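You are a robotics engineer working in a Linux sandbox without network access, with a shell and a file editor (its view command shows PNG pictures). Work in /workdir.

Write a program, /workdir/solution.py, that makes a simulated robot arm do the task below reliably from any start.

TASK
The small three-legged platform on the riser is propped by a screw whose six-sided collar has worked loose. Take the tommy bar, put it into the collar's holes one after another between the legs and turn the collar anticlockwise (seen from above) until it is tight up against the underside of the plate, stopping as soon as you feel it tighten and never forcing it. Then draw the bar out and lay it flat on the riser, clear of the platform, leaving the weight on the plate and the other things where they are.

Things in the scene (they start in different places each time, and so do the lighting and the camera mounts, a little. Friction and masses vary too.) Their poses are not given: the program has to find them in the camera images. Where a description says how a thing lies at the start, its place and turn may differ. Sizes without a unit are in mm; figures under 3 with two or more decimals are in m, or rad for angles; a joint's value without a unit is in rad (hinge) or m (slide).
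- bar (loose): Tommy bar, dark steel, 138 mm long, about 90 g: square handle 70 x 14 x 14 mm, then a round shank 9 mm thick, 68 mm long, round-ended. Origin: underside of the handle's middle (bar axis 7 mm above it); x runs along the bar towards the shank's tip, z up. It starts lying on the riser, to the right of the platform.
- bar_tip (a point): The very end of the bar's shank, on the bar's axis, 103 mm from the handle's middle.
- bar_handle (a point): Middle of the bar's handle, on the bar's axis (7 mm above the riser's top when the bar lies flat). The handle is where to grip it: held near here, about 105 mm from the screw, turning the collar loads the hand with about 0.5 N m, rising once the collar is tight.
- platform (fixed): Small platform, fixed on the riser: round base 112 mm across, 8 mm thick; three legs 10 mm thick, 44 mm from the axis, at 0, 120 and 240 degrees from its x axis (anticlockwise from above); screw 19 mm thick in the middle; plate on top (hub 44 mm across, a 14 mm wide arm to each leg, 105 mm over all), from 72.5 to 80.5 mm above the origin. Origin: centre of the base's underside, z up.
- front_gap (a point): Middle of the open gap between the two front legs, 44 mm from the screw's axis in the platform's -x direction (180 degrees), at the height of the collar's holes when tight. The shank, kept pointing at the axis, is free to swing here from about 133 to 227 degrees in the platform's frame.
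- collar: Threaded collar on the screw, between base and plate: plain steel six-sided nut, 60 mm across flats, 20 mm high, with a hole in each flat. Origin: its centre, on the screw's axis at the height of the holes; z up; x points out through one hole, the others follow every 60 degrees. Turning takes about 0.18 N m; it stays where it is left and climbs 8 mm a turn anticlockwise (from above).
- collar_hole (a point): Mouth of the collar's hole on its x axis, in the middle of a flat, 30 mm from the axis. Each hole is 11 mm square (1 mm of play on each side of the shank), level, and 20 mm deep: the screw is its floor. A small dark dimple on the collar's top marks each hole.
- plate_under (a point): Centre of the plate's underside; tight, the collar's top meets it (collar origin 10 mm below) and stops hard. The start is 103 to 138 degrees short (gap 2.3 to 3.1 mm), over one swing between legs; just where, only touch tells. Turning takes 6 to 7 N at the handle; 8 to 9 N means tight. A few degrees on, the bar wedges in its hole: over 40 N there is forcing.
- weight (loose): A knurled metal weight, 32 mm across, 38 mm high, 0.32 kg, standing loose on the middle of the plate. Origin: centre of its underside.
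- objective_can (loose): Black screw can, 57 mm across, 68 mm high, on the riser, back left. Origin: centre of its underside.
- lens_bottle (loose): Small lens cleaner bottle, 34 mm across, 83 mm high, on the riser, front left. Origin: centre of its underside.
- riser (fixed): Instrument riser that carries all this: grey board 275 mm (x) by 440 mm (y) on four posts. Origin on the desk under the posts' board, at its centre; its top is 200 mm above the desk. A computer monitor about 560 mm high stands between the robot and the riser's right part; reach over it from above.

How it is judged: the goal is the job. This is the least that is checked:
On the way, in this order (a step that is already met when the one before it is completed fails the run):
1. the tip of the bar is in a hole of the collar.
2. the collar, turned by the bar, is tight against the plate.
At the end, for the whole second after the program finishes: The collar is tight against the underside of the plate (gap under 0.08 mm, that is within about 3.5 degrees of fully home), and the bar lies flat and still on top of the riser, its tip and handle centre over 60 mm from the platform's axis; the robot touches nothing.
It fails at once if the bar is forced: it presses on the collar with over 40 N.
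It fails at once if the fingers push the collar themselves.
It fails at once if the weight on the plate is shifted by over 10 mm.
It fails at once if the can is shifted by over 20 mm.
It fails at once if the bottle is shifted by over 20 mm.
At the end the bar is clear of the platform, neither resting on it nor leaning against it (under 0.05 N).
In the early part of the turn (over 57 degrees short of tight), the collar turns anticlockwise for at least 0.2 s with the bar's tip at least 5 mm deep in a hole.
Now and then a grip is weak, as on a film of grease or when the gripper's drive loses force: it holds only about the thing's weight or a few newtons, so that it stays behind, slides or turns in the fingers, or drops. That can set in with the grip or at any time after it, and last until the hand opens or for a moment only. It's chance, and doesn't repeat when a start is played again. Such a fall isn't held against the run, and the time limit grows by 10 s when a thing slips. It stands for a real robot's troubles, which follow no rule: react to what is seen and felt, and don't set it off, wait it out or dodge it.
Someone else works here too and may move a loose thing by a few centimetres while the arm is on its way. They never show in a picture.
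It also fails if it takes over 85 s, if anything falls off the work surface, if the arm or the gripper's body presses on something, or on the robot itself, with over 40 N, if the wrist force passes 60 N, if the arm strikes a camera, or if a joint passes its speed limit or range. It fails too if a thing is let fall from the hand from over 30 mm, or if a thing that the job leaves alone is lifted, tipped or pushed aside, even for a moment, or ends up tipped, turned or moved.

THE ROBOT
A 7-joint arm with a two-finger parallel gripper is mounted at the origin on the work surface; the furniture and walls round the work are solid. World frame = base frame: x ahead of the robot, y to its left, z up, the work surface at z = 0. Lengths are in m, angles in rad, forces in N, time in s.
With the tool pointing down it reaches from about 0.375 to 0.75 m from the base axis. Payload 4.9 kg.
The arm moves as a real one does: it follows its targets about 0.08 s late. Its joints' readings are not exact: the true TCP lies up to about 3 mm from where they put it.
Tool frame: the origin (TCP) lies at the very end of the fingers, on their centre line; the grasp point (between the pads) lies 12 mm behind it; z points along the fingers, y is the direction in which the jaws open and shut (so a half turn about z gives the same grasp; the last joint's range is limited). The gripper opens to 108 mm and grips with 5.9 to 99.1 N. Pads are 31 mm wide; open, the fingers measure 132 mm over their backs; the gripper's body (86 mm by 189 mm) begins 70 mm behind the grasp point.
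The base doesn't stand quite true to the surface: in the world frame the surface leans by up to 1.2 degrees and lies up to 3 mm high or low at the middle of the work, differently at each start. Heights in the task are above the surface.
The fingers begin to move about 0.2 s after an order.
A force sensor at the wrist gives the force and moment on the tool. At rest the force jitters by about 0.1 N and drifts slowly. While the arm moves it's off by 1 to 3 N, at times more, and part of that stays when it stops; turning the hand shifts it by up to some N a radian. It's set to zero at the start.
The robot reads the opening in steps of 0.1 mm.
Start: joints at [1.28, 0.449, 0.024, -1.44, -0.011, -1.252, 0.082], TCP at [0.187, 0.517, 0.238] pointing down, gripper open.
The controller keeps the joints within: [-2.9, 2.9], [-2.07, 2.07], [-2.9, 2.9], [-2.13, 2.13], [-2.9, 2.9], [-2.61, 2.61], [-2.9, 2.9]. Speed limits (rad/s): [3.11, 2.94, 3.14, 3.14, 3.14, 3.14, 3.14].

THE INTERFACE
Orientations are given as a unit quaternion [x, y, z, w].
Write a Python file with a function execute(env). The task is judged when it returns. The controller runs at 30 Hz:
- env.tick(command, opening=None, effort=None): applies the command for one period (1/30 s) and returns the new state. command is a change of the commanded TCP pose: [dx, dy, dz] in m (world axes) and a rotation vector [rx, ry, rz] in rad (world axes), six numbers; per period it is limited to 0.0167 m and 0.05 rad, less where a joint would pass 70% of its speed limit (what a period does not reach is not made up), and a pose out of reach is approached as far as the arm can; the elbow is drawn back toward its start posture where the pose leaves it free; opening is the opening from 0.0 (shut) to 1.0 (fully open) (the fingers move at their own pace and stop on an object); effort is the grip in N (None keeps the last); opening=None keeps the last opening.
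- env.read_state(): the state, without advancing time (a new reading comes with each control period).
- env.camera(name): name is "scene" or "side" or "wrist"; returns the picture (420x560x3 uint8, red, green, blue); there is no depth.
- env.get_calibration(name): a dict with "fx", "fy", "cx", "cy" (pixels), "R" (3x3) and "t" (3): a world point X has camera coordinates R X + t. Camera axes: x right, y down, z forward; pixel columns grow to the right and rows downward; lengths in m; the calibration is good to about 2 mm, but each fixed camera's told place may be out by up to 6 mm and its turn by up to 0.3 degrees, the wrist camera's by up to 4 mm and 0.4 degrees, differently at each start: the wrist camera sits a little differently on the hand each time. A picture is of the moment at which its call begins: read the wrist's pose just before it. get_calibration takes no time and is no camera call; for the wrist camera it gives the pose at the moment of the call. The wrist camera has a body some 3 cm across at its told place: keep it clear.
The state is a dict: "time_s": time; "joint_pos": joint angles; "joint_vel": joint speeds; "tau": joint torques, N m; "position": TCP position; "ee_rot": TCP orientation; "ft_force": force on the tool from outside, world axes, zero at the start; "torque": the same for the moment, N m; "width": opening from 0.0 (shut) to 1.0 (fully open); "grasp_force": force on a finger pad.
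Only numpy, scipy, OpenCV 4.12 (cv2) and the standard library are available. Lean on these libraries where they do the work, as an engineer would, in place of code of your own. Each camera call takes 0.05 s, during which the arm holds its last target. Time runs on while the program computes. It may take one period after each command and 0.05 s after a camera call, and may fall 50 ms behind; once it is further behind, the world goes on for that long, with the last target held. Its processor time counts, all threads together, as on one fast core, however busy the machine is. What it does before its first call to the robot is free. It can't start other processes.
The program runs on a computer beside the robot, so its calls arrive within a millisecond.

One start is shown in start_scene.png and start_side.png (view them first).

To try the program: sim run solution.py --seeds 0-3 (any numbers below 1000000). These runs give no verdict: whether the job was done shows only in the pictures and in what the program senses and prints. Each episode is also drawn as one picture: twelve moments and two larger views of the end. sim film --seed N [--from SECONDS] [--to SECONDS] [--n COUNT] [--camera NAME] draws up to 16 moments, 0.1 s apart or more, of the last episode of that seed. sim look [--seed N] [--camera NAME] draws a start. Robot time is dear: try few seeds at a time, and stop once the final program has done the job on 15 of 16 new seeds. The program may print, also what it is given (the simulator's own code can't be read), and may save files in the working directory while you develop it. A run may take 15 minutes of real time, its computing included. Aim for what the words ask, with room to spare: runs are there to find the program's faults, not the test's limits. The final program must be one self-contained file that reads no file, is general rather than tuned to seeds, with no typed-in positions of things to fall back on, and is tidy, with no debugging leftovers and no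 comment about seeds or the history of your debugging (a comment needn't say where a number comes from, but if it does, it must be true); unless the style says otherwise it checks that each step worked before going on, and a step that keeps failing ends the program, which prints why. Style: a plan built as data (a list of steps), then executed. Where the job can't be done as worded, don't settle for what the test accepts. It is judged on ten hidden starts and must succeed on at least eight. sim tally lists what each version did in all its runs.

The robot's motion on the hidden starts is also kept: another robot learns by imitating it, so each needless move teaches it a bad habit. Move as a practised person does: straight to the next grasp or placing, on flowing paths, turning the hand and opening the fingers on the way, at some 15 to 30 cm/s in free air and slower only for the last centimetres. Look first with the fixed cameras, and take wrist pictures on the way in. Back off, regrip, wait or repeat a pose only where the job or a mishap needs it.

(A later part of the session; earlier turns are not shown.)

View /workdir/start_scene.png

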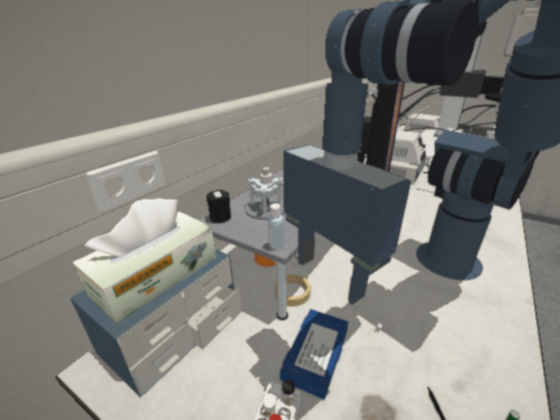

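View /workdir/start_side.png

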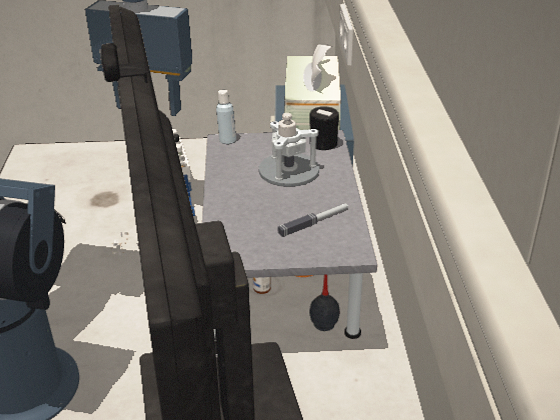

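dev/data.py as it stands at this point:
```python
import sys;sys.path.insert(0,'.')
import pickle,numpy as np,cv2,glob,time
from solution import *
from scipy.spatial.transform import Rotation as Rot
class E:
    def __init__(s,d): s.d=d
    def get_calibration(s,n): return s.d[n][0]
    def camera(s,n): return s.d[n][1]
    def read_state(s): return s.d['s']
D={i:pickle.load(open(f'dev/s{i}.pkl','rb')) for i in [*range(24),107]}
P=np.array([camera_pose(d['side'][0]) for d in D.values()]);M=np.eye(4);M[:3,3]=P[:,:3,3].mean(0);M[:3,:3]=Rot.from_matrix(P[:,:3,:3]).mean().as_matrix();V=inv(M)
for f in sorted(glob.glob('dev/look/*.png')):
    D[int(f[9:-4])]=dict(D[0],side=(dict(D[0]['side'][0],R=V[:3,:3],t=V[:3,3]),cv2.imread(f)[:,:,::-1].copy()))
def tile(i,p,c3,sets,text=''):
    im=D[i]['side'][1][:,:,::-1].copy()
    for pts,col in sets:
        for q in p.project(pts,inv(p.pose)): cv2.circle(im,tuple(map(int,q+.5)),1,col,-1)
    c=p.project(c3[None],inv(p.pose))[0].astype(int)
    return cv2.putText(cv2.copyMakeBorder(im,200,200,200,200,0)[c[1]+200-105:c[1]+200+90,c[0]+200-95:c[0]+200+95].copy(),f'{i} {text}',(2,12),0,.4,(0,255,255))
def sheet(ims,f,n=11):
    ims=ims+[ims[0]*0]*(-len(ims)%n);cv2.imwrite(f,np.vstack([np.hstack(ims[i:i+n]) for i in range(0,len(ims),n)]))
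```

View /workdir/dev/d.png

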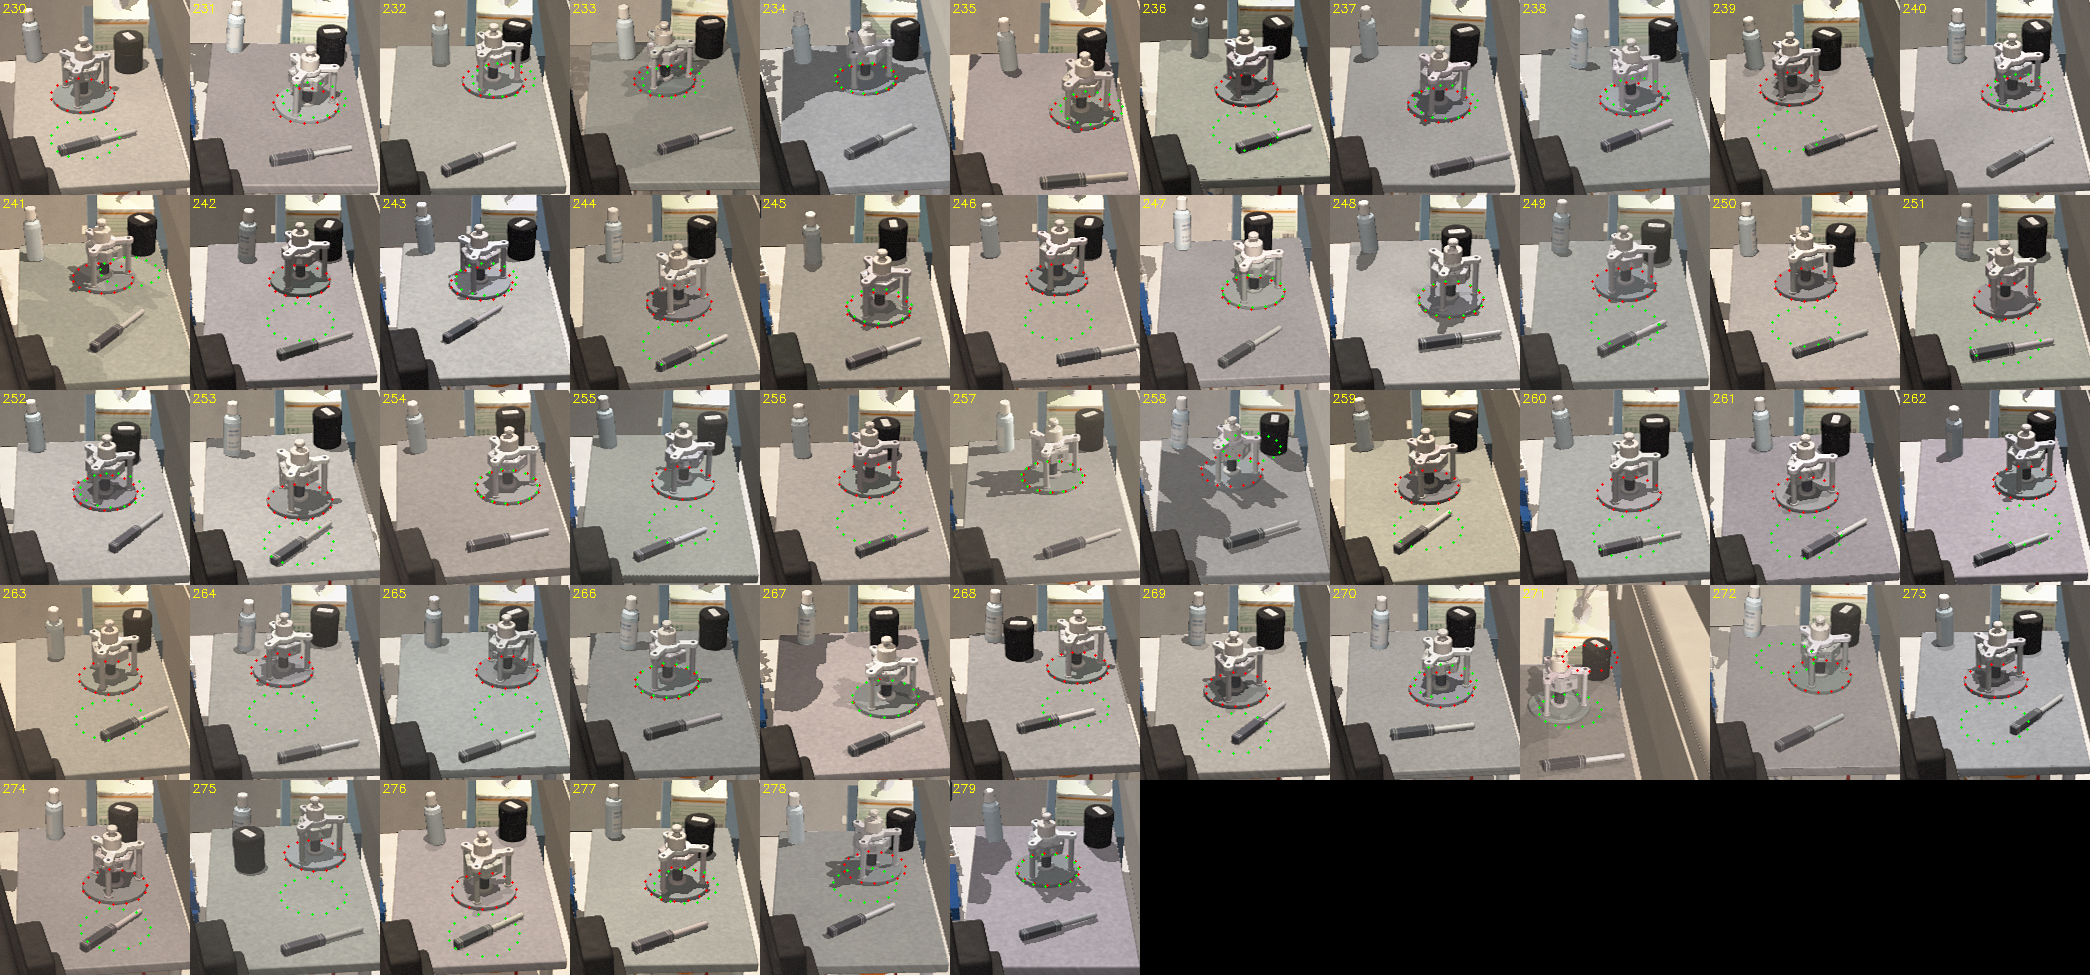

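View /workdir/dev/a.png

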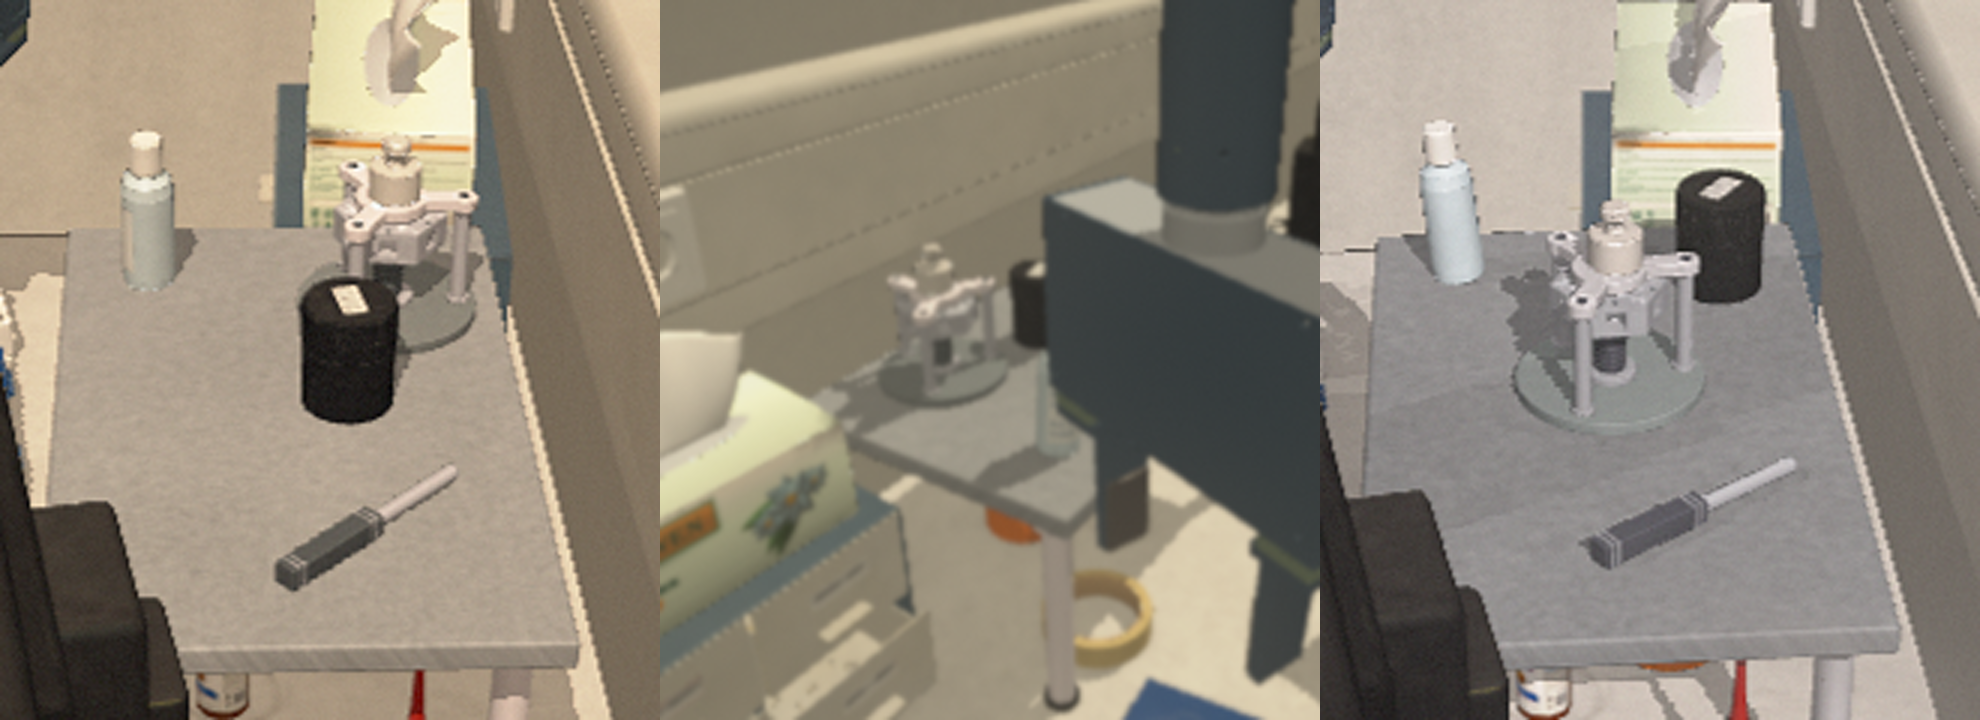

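```bash
cd /workdir && cat > dev/t6.py <<'E'
import sys;sys.path.insert(0,'dev')
from data import *
def candidates(picture, frame, cues, centre, reach, step, yaws=(0.0,), count=1):
    grid = level_grid(centre, reach, step);places=grid.reshape(-1,3)
    scores = np.array([rate(picture, frame, cues, places, placed(0, 0, 0, yaw)[:3, :3]) for yaw in yaws])
    best=scores.max(0)
    peaks=np.flatnonzero(best==maximum_filter(best.reshape(grid.shape[:2]),9).ravel())
    return [Match(places[j],yaws[scores[:,j].argmax()],best[j]) for j in peaks[np.argsort(-best[peaks])[:count]]]
def halves(cue):
    test,inner,outer=cue
    return [(test,a,b) for a,b in zip(np.array_split(inner,2),np.array_split(outer,2))]
def fine_cues(ray):
    near = np.arctan2(-ray[1], -ray[0])
    heads = ring(LEG_CIRCLE, PLATE_TOP, LEGS[np.cos(LEGS - near) > -0.6])
    c=platform_cues(ray)
    return halves(c[0])+c[1:]+[spots(darker, h[None], 0.8, 6.2) for h in heads]
def riser2(ray):
    c=riser_cues(ray)
    inner=np.vstack([x[1] for x in c]);
    return c+[(alike,inner[:-1],inner[1:])]
ims=[];w=np.eye(4);R={}
for i,d in D.items():
    p=Picture(E(d),'side')
    rs=candidates(p,w,riser2,np.array([.5,0,.2]),(.2,.45),6*MM,count=3);riser=rs[0]
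    t0=time.process_time()
    cs=candidates(p,w,platform_cues,riser.place,RISER_HALF-45*MM,5*MM,fan(0,40,20),6)
    fs=[search(p,w,fine_cues,c.place,(6*MM,16*MM),(1.5*MM,2*MM),fan(0,40,5)) for c in cs]
    t1=time.process_time()
    k=int(np.argmax([f.score for f in fs]));f=fs[k]
    oth=max([g.score for g in fs if np.linalg.norm(g.place-f.place)>.03]+[0])
    print(i,'riser',[round(float(r.score),2) for r in rs],'k',k,'fine %.2f other %.2f'%(f.score,oth),'yaw %.0f'%(f.yaw/DEG),((f.place-riser.place)[:2]*1e3).round(),(riser.place[:2]*1e3).round(),'%.2f'%(t1-t0),'<<<' if f.score-oth<.12 else '')
    ims.append(tile(i,p,riser.place,[(f.place+ring(.056,.004,np.linspace(0,6.28,16)),(0,255,0)),(f.place+ring(.044,PLATE_TOP,LEGS+f.yaw),(0,0,255))]))
sheet(ims[:55],'dev/c.png');sheet(ims[55:],'dev/d.png')
E
python3 dev/t6.py
```

```text
0 riser [0.53, 0.39, 0.38] k 0 fine 0.59 other 0.33 yaw -10 [44. 11.] [432. 252.] 0.12 
1 riser [0.51, 0.38, 0.37] k 0 fine 0.48 other 0.39 yaw 10 [61.  6.] [438. 240.] 0.12 <<<
2 riser [0.55, 0.44, 0.42] k 0 fine 0.57 other 0.44 yaw -5 [ -4. -23.] [444. 252.] 0.11 
3 riser [0.52, 0.41, 0.41] k 0 fine 0.60 other 0.42 yaw 5 [61. 58.] [438. 240.] 0.12 
4 riser [0.56, 0.41, 0.38] k 0 fine 0.55 other 0.37 yaw -5 [53. -7.] [438. 252.] 0.12 
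5 riser [0.52, 0.41, 0.4] k 0 fine 0.56 other 0.33 yaw 10 [64.  7.] [438. 252.] 0.12 
6 riser [0.54, 0.39, 0.39] k 0 fine 0.59 other 0.35 yaw 0 [45. 64.] [450. 258.] 0.12 
7 riser [0.51, 0.4, 0.39] k 0 fine 0.54 other 0.35 yaw 0 [55. 52.] [438. 252.] 0.12 
8 riser [0.48, 0.4, 0.39] k 0 fine 0.57 other 0.36 yaw 10 [44. 72.] [444. 240.] 0.12 
9 riser [0.53, 0.4, 0.39] k 0 fine 0.58 other 0.35 yaw 10 [16. 72.] [438. 246.] 0.13 
10 riser [0.47, 0.38, 0.35] k 0 fine 0.43 other 0.36 yaw 5 [ 33. -45.] [438. 264.] 0.12 <<<
11 riser [0.46, 0.41, 0.39] k 1 fine 0.45 other 0.38 yaw 10 [-1.  6.] [438. 258.] 0.12 <<<
12 riser [0.53, 0.4, 0.4] k 0 fine 0.66 other 0.42 yaw -5 [28.  7.] [432. 252.] 0.11 
13 riser [0.5, 0.39, 0.38] k 0 fine 0.59 other 0.36 yaw -5 [11. 83.] [444. 252.] 0.11 
14 riser [0.46, 0.38, 0.38] k 0 fine 0.56 other 0.41 yaw 10 [16. 62.] [426. 252.] 0.11 
15 riser [0.52, 0.4, 0.38] k 0 fine 0.54 other 0.41 yaw -5 [8. 9.] [438. 246.] 0.11 
16 riser [0.51, 0.4, 0.39] k 0 fine 0.55 other 0.42 yaw 0 [ 64. -23.] [444. 246.] 0.11 
17 riser [0.53, 0.39, 0.39] k 0 fine 0.60 other 0.45 yaw 0 [  4. -18.] [438. 240.] 0.11 
18 riser [0.56, 0.42, 0.42] k 0 fine 0.55 other 0.43 yaw -5 [53. 29.] [438. 264.] 0.11 <<<
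19 riser [0.51, 0.4, 0.39] k 0 fine 0.56 other 0.45 yaw -5 [ 5. 94.] [444. 246.] 0.11 <<<
20 riser [0.48, 0.37, 0.37] k 2 fine 0.44 other 0.43 yaw 15 [ 39. 169.] [432. 240.] 0.11 <<<
21 riser [0.52, 0.41, 0.39] k 0 fine 0.51 other 0.43 yaw 10 [ 29. -13.] [438. 240.] 0.11 <<<
22 riser [0.51, 0.39, 0.38] k 0 fine 0.57 other 0.31 yaw 5 [ 6. 35.] [438. 252.] 0.11 
23 riser [0.51, 0.4, 0.4] k 0 fine 0.51 other 0.43 yaw -5 [ 24. -11.] [438. 264.] 0.11 <<<
107 riser [0.52, 0.45, 0.44] k 1 fine 0.47 other 0.42 yaw 10 [ 19. -13.] [438. 240.] 0.11 <<<
200 riser [0.46, 0.39, 0.38] k 0 fine 0.49 other 0.41 yaw -15 [42. 27.] [438. 222.] 0.11 <<<
201 riser [0.52, 0.39, 0.39] k 0 fine 0.52 other 0.36 yaw 10 [53. 63.] [426. 240.] 0.11 
202 riser [0.51, 0.4, 0.39] k 0 fine 0.55 other 0.39 yaw 5 [14. 44.] [456. 240.] 0.11 
203 riser [0.47, 0.46, 0.4] k 0 fine 0.56 other 0.34 yaw 0 [73. 28.] [420. 234.] 0.11 
204 riser [0.45, 0.4, 0.38] k 0 fine 0.54 other 0.40 yaw 0 [58. 29.] [450. 246.] 0.11 
205 riser [0.42, 0.41, 0.39] k 0 fine 0.50 other 0.38 yaw -5 [18. 97.] [444. 198.] 0.11 <<<
206 riser [0.4, 0.39, 0.34] k 0 fine 0.47 other 0.45 yaw -15 [ 30. -48.] [456. 228.] 0.11 <<<
207 riser [0.49, 0.44, 0.41] k 0 fine 0.53 other 0.36 yaw -15 [23. -9.] [432. 240.] 0.11 
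208 riser [0.55, 0.4, 0.4] k 0 fine 0.58 other 0.35 yaw 5 [  9. -11.] [420. 270.] 0.11 
209 riser [0.49, 0.4, 0.38] k 0 fine 0.55 other 0.32 yaw -5 [-11.  76.] [438. 264.] 0.11 
210 riser [0.52, 0.38, 0.37] k 0 fine 0.58 other 0.37 yaw 5 [6. 0.] [438. 258.] 0.11 
211 riser [0.4, 0.37, 0.32] k 0 fine 0.50 other 0.43 yaw 5 [ 4. 18.] [432. 216.] 0.11 <<<
212 riser [0.52, 0.41, 0.4] k 0 fine 0.49 other 0.35 yaw 10 [46. -3.] [438. 258.] 0.11 
213 riser [0.54, 0.41, 0.38] k 0 fine 0.49 other 0.29 yaw 0 [64. 51.] [420. 210.] 0.11 
214 riser [0.46, 0.39, 0.38] k 0 fine 0.54 other 0.40 yaw 15 [-14.  38.] [420. 252.] 0.11 
215 riser [0.47, 0.38, 0.37] k 0 fine 0.51 other 0.32 yaw 10 [30. 33.] [444. 252.] 0.11 
216 riser [0.45, 0.39, 0.38] k 0 fine 0.56 other 0.37 yaw 5 [ 18. 111.] [420. 264.] 0.11 
217 riser [0.53, 0.42, 0.39] k 0 fine 0.61 other 0.45 yaw 10 [48. 19.] [414. 258.] 0.11 
218 riser [0.47, 0.37, 0.36] k 0 fine 0.53 other 0.38 yaw 10 [41. 52.] [432. 234.] 0.11 
219 riser [0.52, 0.38, 0.38] k 0 fine 0.59 other 0.50 yaw 15 [44. 20.] [426. 240.] 0.11 <<<
220 riser [0.44, 0.38, 0.37] k 0 fine 0.50 other 0.44 yaw 10 [ 49. -54.] [462. 234.] 0.11 <<<
221 riser [0.43, 0.4, 0.38] k 0 fine 0.56 other 0.50 yaw 10 [ 35. -20.] [432. 228.] 0.11 <<<
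222 riser [0.49, 0.38, 0.37] k 0 fine 0.56 other 0.34 yaw 20 [21. 79.] [426. 282.] 0.11 
223 riser [0.41, 0.37, 0.34] k 0 fine 0.49 other 0.41 yaw 0 [61. 49.] [432. 264.] 0.12 <<<
224 riser [0.49, 0.4, 0.38] k 0 fine 0.54 other 0.39 yaw 10 [-8. 40.] [420. 258.] 0.11 
225 riser [0.5, 0.42, 0.39] k 0 fine 0.50 other 0.40 yaw 10 [49. 41.] [426. 234.] 0.11 <<<
226 riser [0.51, 0.39, 0.38] k 0 fine 0.55 other 0.43 yaw 10 [55. -8.] [450. 246.] 0.12 
227 riser [0.45, 0.42, 0.38] k 0 fine 0.46 other 0.38 yaw 0 [-4. 28.] [438. 234.] 0.11 <<<
228 riser [0.49, 0.43, 0.38] k 0 fine 0.60 other 0.44 yaw 0 [16. 12.] [420. 228.] 0.11 
229 riser [0.45, 0.37, 0.36] k 1 fine 0.42 other 0.42 yaw 40 [54. 51.] [432. 210.] 0.12 <<<
230 riser [0.47, 0.39, 0.37] k 0 fine 0.60 other 0.39 yaw 15 [-10.  27.] [420. 246.] 0.12 
231 riser [0.45, 0.39, 0.36] k 0 fine 0.50 other 0.43 yaw 0 [36. -5.] [456. 240.] 0.12 <<<
232 riser [0.5, 0.39, 0.38] k 0 fine 0.56 other 0.34 yaw -5 [36. 73.] [438. 216.] 0.12 
233 riser [0.44, 0.39, 0.34] k 0 fine 0.51 other 0.41 yaw 10 [ 1. 75.] [456. 252.] 0.12 <<<
234 riser [0.46, 0.38, 0.38] k 0 fine 0.51 other 0.42 yaw 0 [21. 89.] [414. 270.] 0.12 <<<
235 riser [0.45, 0.43, 0.36] k 0 fine 0.52 other 0.34 yaw -5 [74. 17.] [414. 258.] 0.12 
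236 riser [0.48, 0.41, 0.4] k 0 fine 0.59 other 0.44 yaw 10 [16. 48.] [462. 276.] 0.12 
237 riser [0.5, 0.42, 0.38] k 0 fine 0.63 other 0.42 yaw 5 [31. -1.] [456. 270.] 0.12 
238 riser [0.48, 0.39, 0.38] k 0 fine 0.56 other 0.41 yaw 5 [20. 21.] [444. 258.] 0.12 
239 riser [0.5, 0.4, 0.39] k 0 fine 0.50 other 0.42 yaw 20 [-17.  47.] [426. 240.] 0.11 <<<
240 riser [0.55, 0.41, 0.4] k 0 fine 0.54 other 0.43 yaw 10 [41. 28.] [444. 258.] 0.11 <<<
241 riser [0.47, 0.38, 0.38] k 0 fine 0.57 other 0.36 yaw 5 [19. 83.] [444. 282.] 0.11 
242 riser [0.53, 0.41, 0.4] k 0 fine 0.54 other 0.48 yaw -5 [35. 57.] [426. 264.] 0.11 <<<
243 riser [0.51, 0.42, 0.42] k 0 fine 0.52 other 0.44 yaw 20 [13. 41.] [432. 252.] 0.11 <<<
244 riser [0.51, 0.38, 0.38] k 0 fine 0.62 other 0.44 yaw 10 [ 26. -13.] [420. 240.] 0.11 
245 riser [0.53, 0.42, 0.41] k 0 fine 0.58 other 0.44 yaw -5 [ 39. -31.] [426. 270.] 0.11 
246 riser [0.5, 0.43, 0.39] k 0 fine 0.62 other 0.37 yaw 10 [33. 62.] [420. 258.] 0.11 
247 riser [0.46, 0.37, 0.36] k 0 fine 0.52 other 0.46 yaw -20 [34. 15.] [432. 276.] 0.11 <<<
248 riser [0.55, 0.48, 0.41] k 0 fine 0.62 other 0.41 yaw 10 [41.  1.] [426. 228.] 0.11 
249 riser [0.52, 0.37, 0.37] k 0 fine 0.54 other 0.33 yaw -10 [21. 47.] [456. 222.] 0.11 
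250 riser [0.5, 0.43, 0.39] k 0 fine 0.54 other 0.39 yaw 15 [ 1. 45.] [438. 246.] 0.11 
251 riser [0.52, 0.43, 0.42] k 0 fine 0.56 other 0.41 yaw 0 [16. -1.] [426. 222.] 0.11 
252 riser [0.46, 0.4, 0.37] k 0 fine 0.49 other 0.41 yaw 5 [21. 15.] [438. 222.] 0.11 <<<
253 riser [0.54, 0.41, 0.39] k 0 fine 0.57 other 0.42 yaw 10 [ 21. -24.] [450. 264.] 0.11 
254 riser [0.48, 0.4, 0.38] k 0 fine 0.57 other 0.42 yaw 0 [55. 22.] [420. 246.] 0.11 
255 riser [0.47, 0.4, 0.39] k 0 fine 0.50 other 0.34 yaw 0 [29. 37.] [456. 258.] 0.11 
256 riser [0.48, 0.37, 0.34] k 0 fine 0.50 other 0.39 yaw 10 [39. 50.] [420. 222.] 0.11 <<<
257 riser [0.46, 0.37, 0.36] k 0 fine 0.42 other 0.41 yaw 10 [16. 64.] [438. 270.] 0.12 <<<
258 riser [0.44, 0.39, 0.36] k 3 fine 0.49 other 0.48 yaw 35 [ 96. 149.] [456. 252.] 0.11 <<<
259 riser [0.48, 0.4, 0.39] k 0 fine 0.61 other 0.38 yaw 10 [11. 24.] [420. 234.] 0.12 
260 riser [0.53, 0.42, 0.4] k 0 fine 0.61 other 0.41 yaw -5 [24. -3.] [426. 258.] 0.11 
261 riser [0.53, 0.43, 0.4] k 0 fine 0.49 other 0.42 yaw -10 [11. -6.] [432. 222.] 0.11 <<<
262 riser [0.54, 0.44, 0.39] k 0 fine 0.59 other 0.39 yaw 10 [56. 35.] [426. 252.] 0.11 
263 riser [0.44, 0.38, 0.36] k 0 fine 0.53 other 0.37 yaw 10 [31. 28.] [414. 240.] 0.12 
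264 riser [0.49, 0.42, 0.4] k 0 fine 0.47 other 0.32 yaw -5 [-1. 59.] [444. 234.] 0.12 
265 riser [0.56, 0.39, 0.39] k 0 fine 0.53 other 0.34 yaw 10 [59. 55.] [420. 252.] 0.12 
266 riser [0.48, 0.42, 0.38] k 0 fine 0.56 other 0.33 yaw -5 [-1. 32.] [432. 234.] 0.12 
267 riser [0.45, 0.36, 0.35] k 0 fine 0.54 other 0.47 yaw -5 [ 46. -30.] [444. 216.] 0.12 <<<
268 riser [0.52, 0.44, 0.43] k 0 fine 0.58 other 0.44 yaw 5 [61. 74.] [432. 258.] 0.12 
269 riser [0.54, 0.43, 0.42] k 0 fine 0.58 other 0.43 yaw 10 [-0. -2.] [420. 258.] 0.12 
270 riser [0.52, 0.45, 0.4] k 0 fine 0.49 other 0.41 yaw 10 [27. -9.] [432. 246.] 0.12 <<<
271 riser [0.37, 0.37, 0.36] k 0 fine 0.48 other 0.40 yaw 10 [ 31. -70.] [420. 348.] 0.12 <<<
272 riser [0.43, 0.38, 0.34] k 0 fine 0.52 other 0.36 yaw 5 [29. 45.] [456. 252.] 0.12 
273 riser [0.51, 0.39, 0.39] k 0 fine 0.57 other 0.44 yaw 10 [ 3. 30.] [456. 246.] 0.12 
274 riser [0.5, 0.39, 0.37] k 0 fine 0.45 other 0.39 yaw 15 [33. -8.] [414. 246.] 0.12 <<<
275 riser [0.53, 0.45, 0.39] k 0 fine 0.56 other 0.35 yaw -5 [51. 99.] [444. 234.] 0.12 
276 riser [0.5, 0.4, 0.37] k 0 fine 0.55 other 0.39 yaw 10 [ 23. -22.] [420. 240.] 0.12 
277 riser [0.53, 0.4, 0.39] k 0 fine 0.60 other 0.38 yaw -10 [22.  2.] [426. 264.] 0.12 
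278 riser [0.46, 0.37, 0.36] k 0 fine 0.47 other 0.40 yaw 15 [33. 48.] [462. 246.] 0.12 <<<
279 riser [0.46, 0.42, 0.39] k 0 fine 0.53 other 0.38 yaw -10 [ 6. 48.] [438. 258.] 0.12
```

View /workdir/pics/part_3_107.png

```bash
cd /workdir && sim tally | tail -4
```

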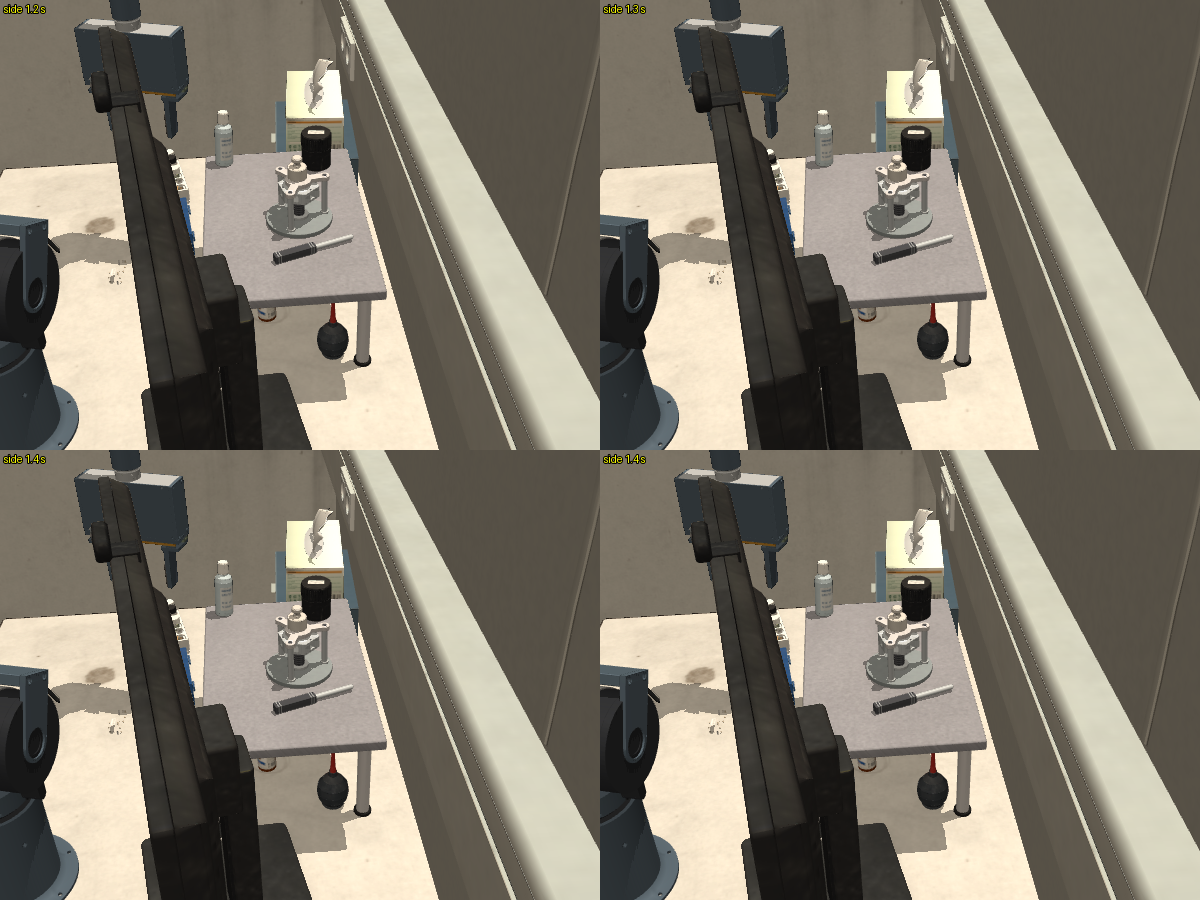

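```text
version 5, dev/rec.py: 14 runs, on seeds 0-13; peak wrist force 28 N, highest fall 22 mm, largest shift of a thing to be left alone 6 mm
version 6, dev/inj.py: 4 runs, on seeds 0-1,7,11; peak wrist force 10 N, highest fall 26 mm, largest shift of a thing to be left alone 0 mm
version 7, dev/inj.py: 3 runs, on seeds 3,6,8; peak wrist force 10 N, highest fall 41 mm, largest shift of a thing to be left alone 0 mm
version 8, solution.py as it stands: 10 runs, on seeds 100-109; peak wrist force 24 N, highest fall 0 mm, largest shift of a thing to be left alone 17 mm
```

```bash
cd /workdir && cat > dev/t7.py <<'E'
import sys;sys.path.insert(0,'dev')
from data import *
exec(open('dev/t6.py').read().split("ims=[]")[0].split("from data import *")[1])
w=np.eye(4);L={};ims=[]
for i,d in D.items():
    p=Picture(E(d),'side')
    riser=candidates(p,w,riser2,np.array([.5,0,.2]),(.2,.45),6*MM)[0]
    cs=candidates(p,w,platform_cues,riser.place,RISER_HALF-45*MM,5*MM,fan(0,40,20),10)
    fs=[search(p,w,fine_cues,c.place,(6*MM,16*MM),(1.5*MM,2*MM),fan(0,40,5)) for c in cs]
    k=int(np.argmax([f.score for f in fs]))
    if i in(20,258): k=0
    t=fs[k]
    if i==229: t=search(p,w,fine_cues,riser.place+[.07,.135,0],(15*MM,25*MM),(1.5*MM,2*MM),fan(0,20,5))
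    if i==20: t=search(p,w,fine_cues,riser.place+[.01,.07,0],(15*MM,15*MM),(1.5*MM,2*MM),fan(0,20,5))
    L[i]=(riser,t,[f for f in fs if np.linalg.norm(f.place-t.place)>.045])
    ims.append(tile(i,p,riser.place,[(t.place+ring(.056,.004,np.linspace(0,6.28,16)),(0,255,0)),(t.place+ring(.044,PLATE_TOP,LEGS+t.yaw),(0,0,255))]))
pickle.dump(L,open('dev/labels.pkl','wb'))
sheet([im[:150,40:] for im in ims],'dev/c.png',14)
E
python3 dev/t7.py
```

View /workdir/dev/c.png

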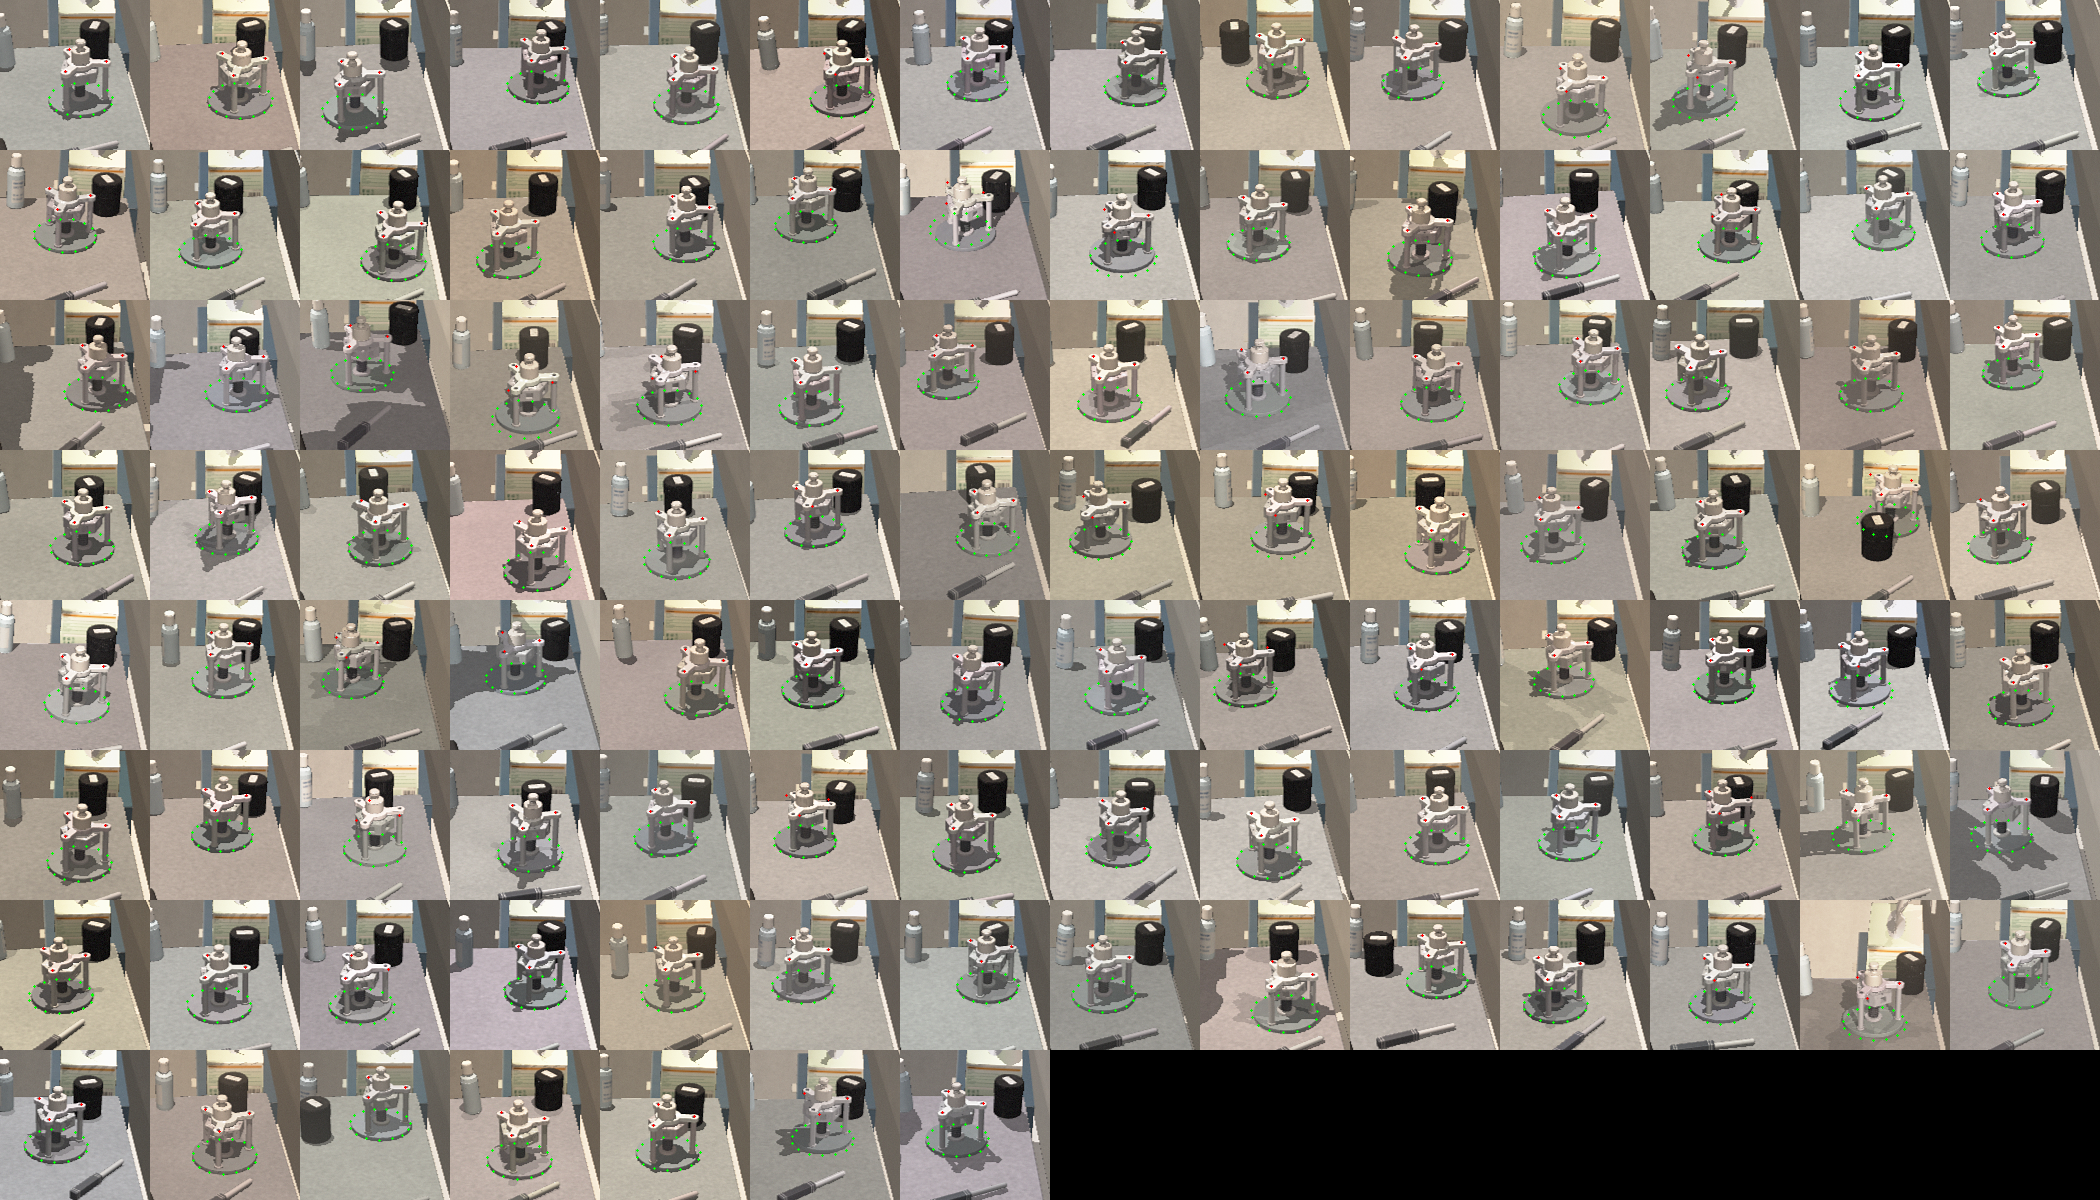

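```bash
cd /workdir && cat > dev/t8.py <<'E'
import sys;sys.path.insert(0,'dev')
from data import *
L=pickle.load(open('dev/labels.pkl','rb'));w=np.eye(4)
def pinker(d): return 6*((d[...,0]+d[...,2])/2-d[...,1])
def redder(d): return 4*(d[...,0]-d[...,1])
def samehue(d): return .25-3*(abs(d[...,0]-d[...,1])+abs(d[...,1]-d[...,2]))
def pool(ray):
    near = np.arctan2(-ray[1], -ray[0]);legs = LEGS[np.cos(LEGS - near) > -0.6]
    arms = np.vstack([ring(r * MM, PLATE_TOP, legs) for r in (26, 34)])
    posts = np.vstack([ring(LEG_CIRCLE, line_mm(20, 60, 2), a) for a in legs])
    base = ring(46*MM, BASE_TOP, near+np.array([-75,-15,15,45])*DEG)
    base = ring(40*MM, BASE_TOP, np.repeat(legs,2)+np.array([-35,35]*len(legs))*DEG)
    base4=base[:4]
    screw=np.tile(ring(9*MM,25*MM,near),(4,1));wt=ring(16*MM,np.array([88,88,97,97])*MM,near+np.array([-.6,.6,-.6,.6]))
    col=ring(30*MM,54*MM,near+np.array([-.7,-.25,.25,.7]))
    c=platform_cues(ray);A=arms[:4];P=posts[:4]
    r=dict(zip('screw weight rim around arms_under arms_screw posts'.split(),c))
    t,a,b=c[0];r['screwL']=(t,a[:4],b[:4]);r['screwR']=(t,a[4:],b[4:])
    for n,(x,y) in dict(arm_base=(A,base4),post_base=(P,base4),wt_base=(wt,base4),col_base=(col,base4),arm_post=(A,P),arm_wt=(A,wt),arm_arm=(A,A[::-1]),post_post=(P,P[::-1]),base_base=(base4,np.roll(base4,1,0)),base_screw=(base4,screw),col_screw=(col,screw),wt_screw=(wt,screw),post_screw=(P,screw),arm_col=(A,col)).items():
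        for t in (brighter,pinker,redder,samehue,alike,bluer): r[n+'.'+t.__name__]=(t,x,y)
    r['screwboss']=(darker,screw[:3],ring(14*MM,10*MM,near+np.array([-.6,0,.6])))
    return r
T,F=[],[]
for i,d in D.items():
    if i==229: continue
    p=Picture(E(d),'side');riser,t,fs=L[i]
    def ev(m):
        R=placed(0,0,0,m.yaw)[:3,:3];ray=unit(m.place-p.pose[:3,3])@R
        return {n:rate(p,w,lambda r:[c],m.place[None],R)[0] for n,c in pool(ray).items()}
    T.append(ev(t));F+=[ev(f) for f in fs[:3]]
names=list(T[0]);T=np.array([[t[n] for n in names] for t in T]);F=np.array([[t[n] for n in names] for t in F])
dp=(T.mean(0)-F.mean(0))/np.sqrt(T.var(0)+F.var(0))
for k in np.argsort(-abs(dp))[:36]: print('%-22s d %.2f  true %.2f (p5 %.2f) false %.2f'%(names[k],dp[k],T[:,k].mean(),np.percentile(T[:,k],5),F[:,k].mean()))
E
python3 dev/t8.py
```

```text
arm_wt.bluer           d 1.76  true 0.47 (p5 0.29) false 0.05
arm_post.brighter      d 1.55  true 0.72 (p5 0.37) false 0.21
arm_wt.redder          d -1.51  true -0.45 (p5 -0.62) false -0.02
wt_base.redder         d 1.49  true 0.54 (p5 0.33) false 0.09
post_base.redder       d 1.40  true 0.34 (p5 -0.06) false -0.03
post_post.alike        d 1.38  true 0.41 (p5 -0.35) false -0.30
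col_base.redder        d 1.28  true 0.36 (p5 -0.06) false 0.01
around                 d 1.27  true 0.53 (p5 0.31) false 0.30
post_base.bluer        d -1.26  true -0.27 (p5 -0.46) false -0.02
col_screw.alike        d -1.24  true -0.56 (p5 -0.74) false -0.10
weight                 d 1.24  true 0.62 (p5 0.45) false 0.38
arm_col.brighter       d 1.23  true 0.72 (p5 0.42) false 0.36
post_post.samehue      d 1.21  true 0.47 (p5 0.19) false 0.05
arm_post.bluer         d 1.20  true 0.15 (p5 -0.22) false -0.20
base_base.samehue      d 1.19  true 0.52 (p5 0.49) false 0.26
arm_wt.brighter        d 1.19  true 0.60 (p5 -0.00) false 0.04
arm_col.bluer          d 1.19  true 0.16 (p5 -0.21) false -0.19
arm_base.brighter      d 1.16  true 0.59 (p5 0.14) false 0.14
rim                    d 1.14  true 0.54 (p5 0.28) false 0.35
arm_arm.samehue        d 1.13  true 0.47 (p5 0.31) false -0.09
col_screw.brighter     d 1.13  true 0.72 (p5 0.58) false 0.30
col_base.bluer         d -1.11  true -0.28 (p5 -0.47) false -0.04
base_screw.brighter    d 1.04  true 0.79 (p5 0.68) false 0.41
base_screw.alike       d -1.02  true -0.68 (p5 -0.82) false -0.29
wt_base.bluer          d -0.98  true -0.53 (p5 -0.60) false -0.25
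base_base.alike        d 0.96  true 0.25 (p5 -0.03) false -0.14
wt_screw.redder        d 0.92  true 0.41 (p5 0.14) false 0.07
arm_arm.alike          d 0.88  true 0.37 (p5 -0.59) false -0.20
arms_screw             d 0.85  true 0.85 (p5 0.77) false 0.71
post_screw.brighter    d 0.83  true 0.73 (p5 0.60) false 0.42
post_base.brighter     d -0.83  true -0.38 (p5 -0.73) false -0.05
arm_post.redder        d -0.82  true -0.19 (p5 -0.57) false 0.11
screwboss              d 0.82  true 0.72 (p5 0.60) false 0.36
arm_post.alike         d -0.81  true -0.57 (p5 -0.78) false -0.23
arm_col.redder         d -0.79  true -0.21 (p5 -0.59) false 0.08
arms_under             d 0.79  true 0.72 (p5 0.58) false 0.54
```

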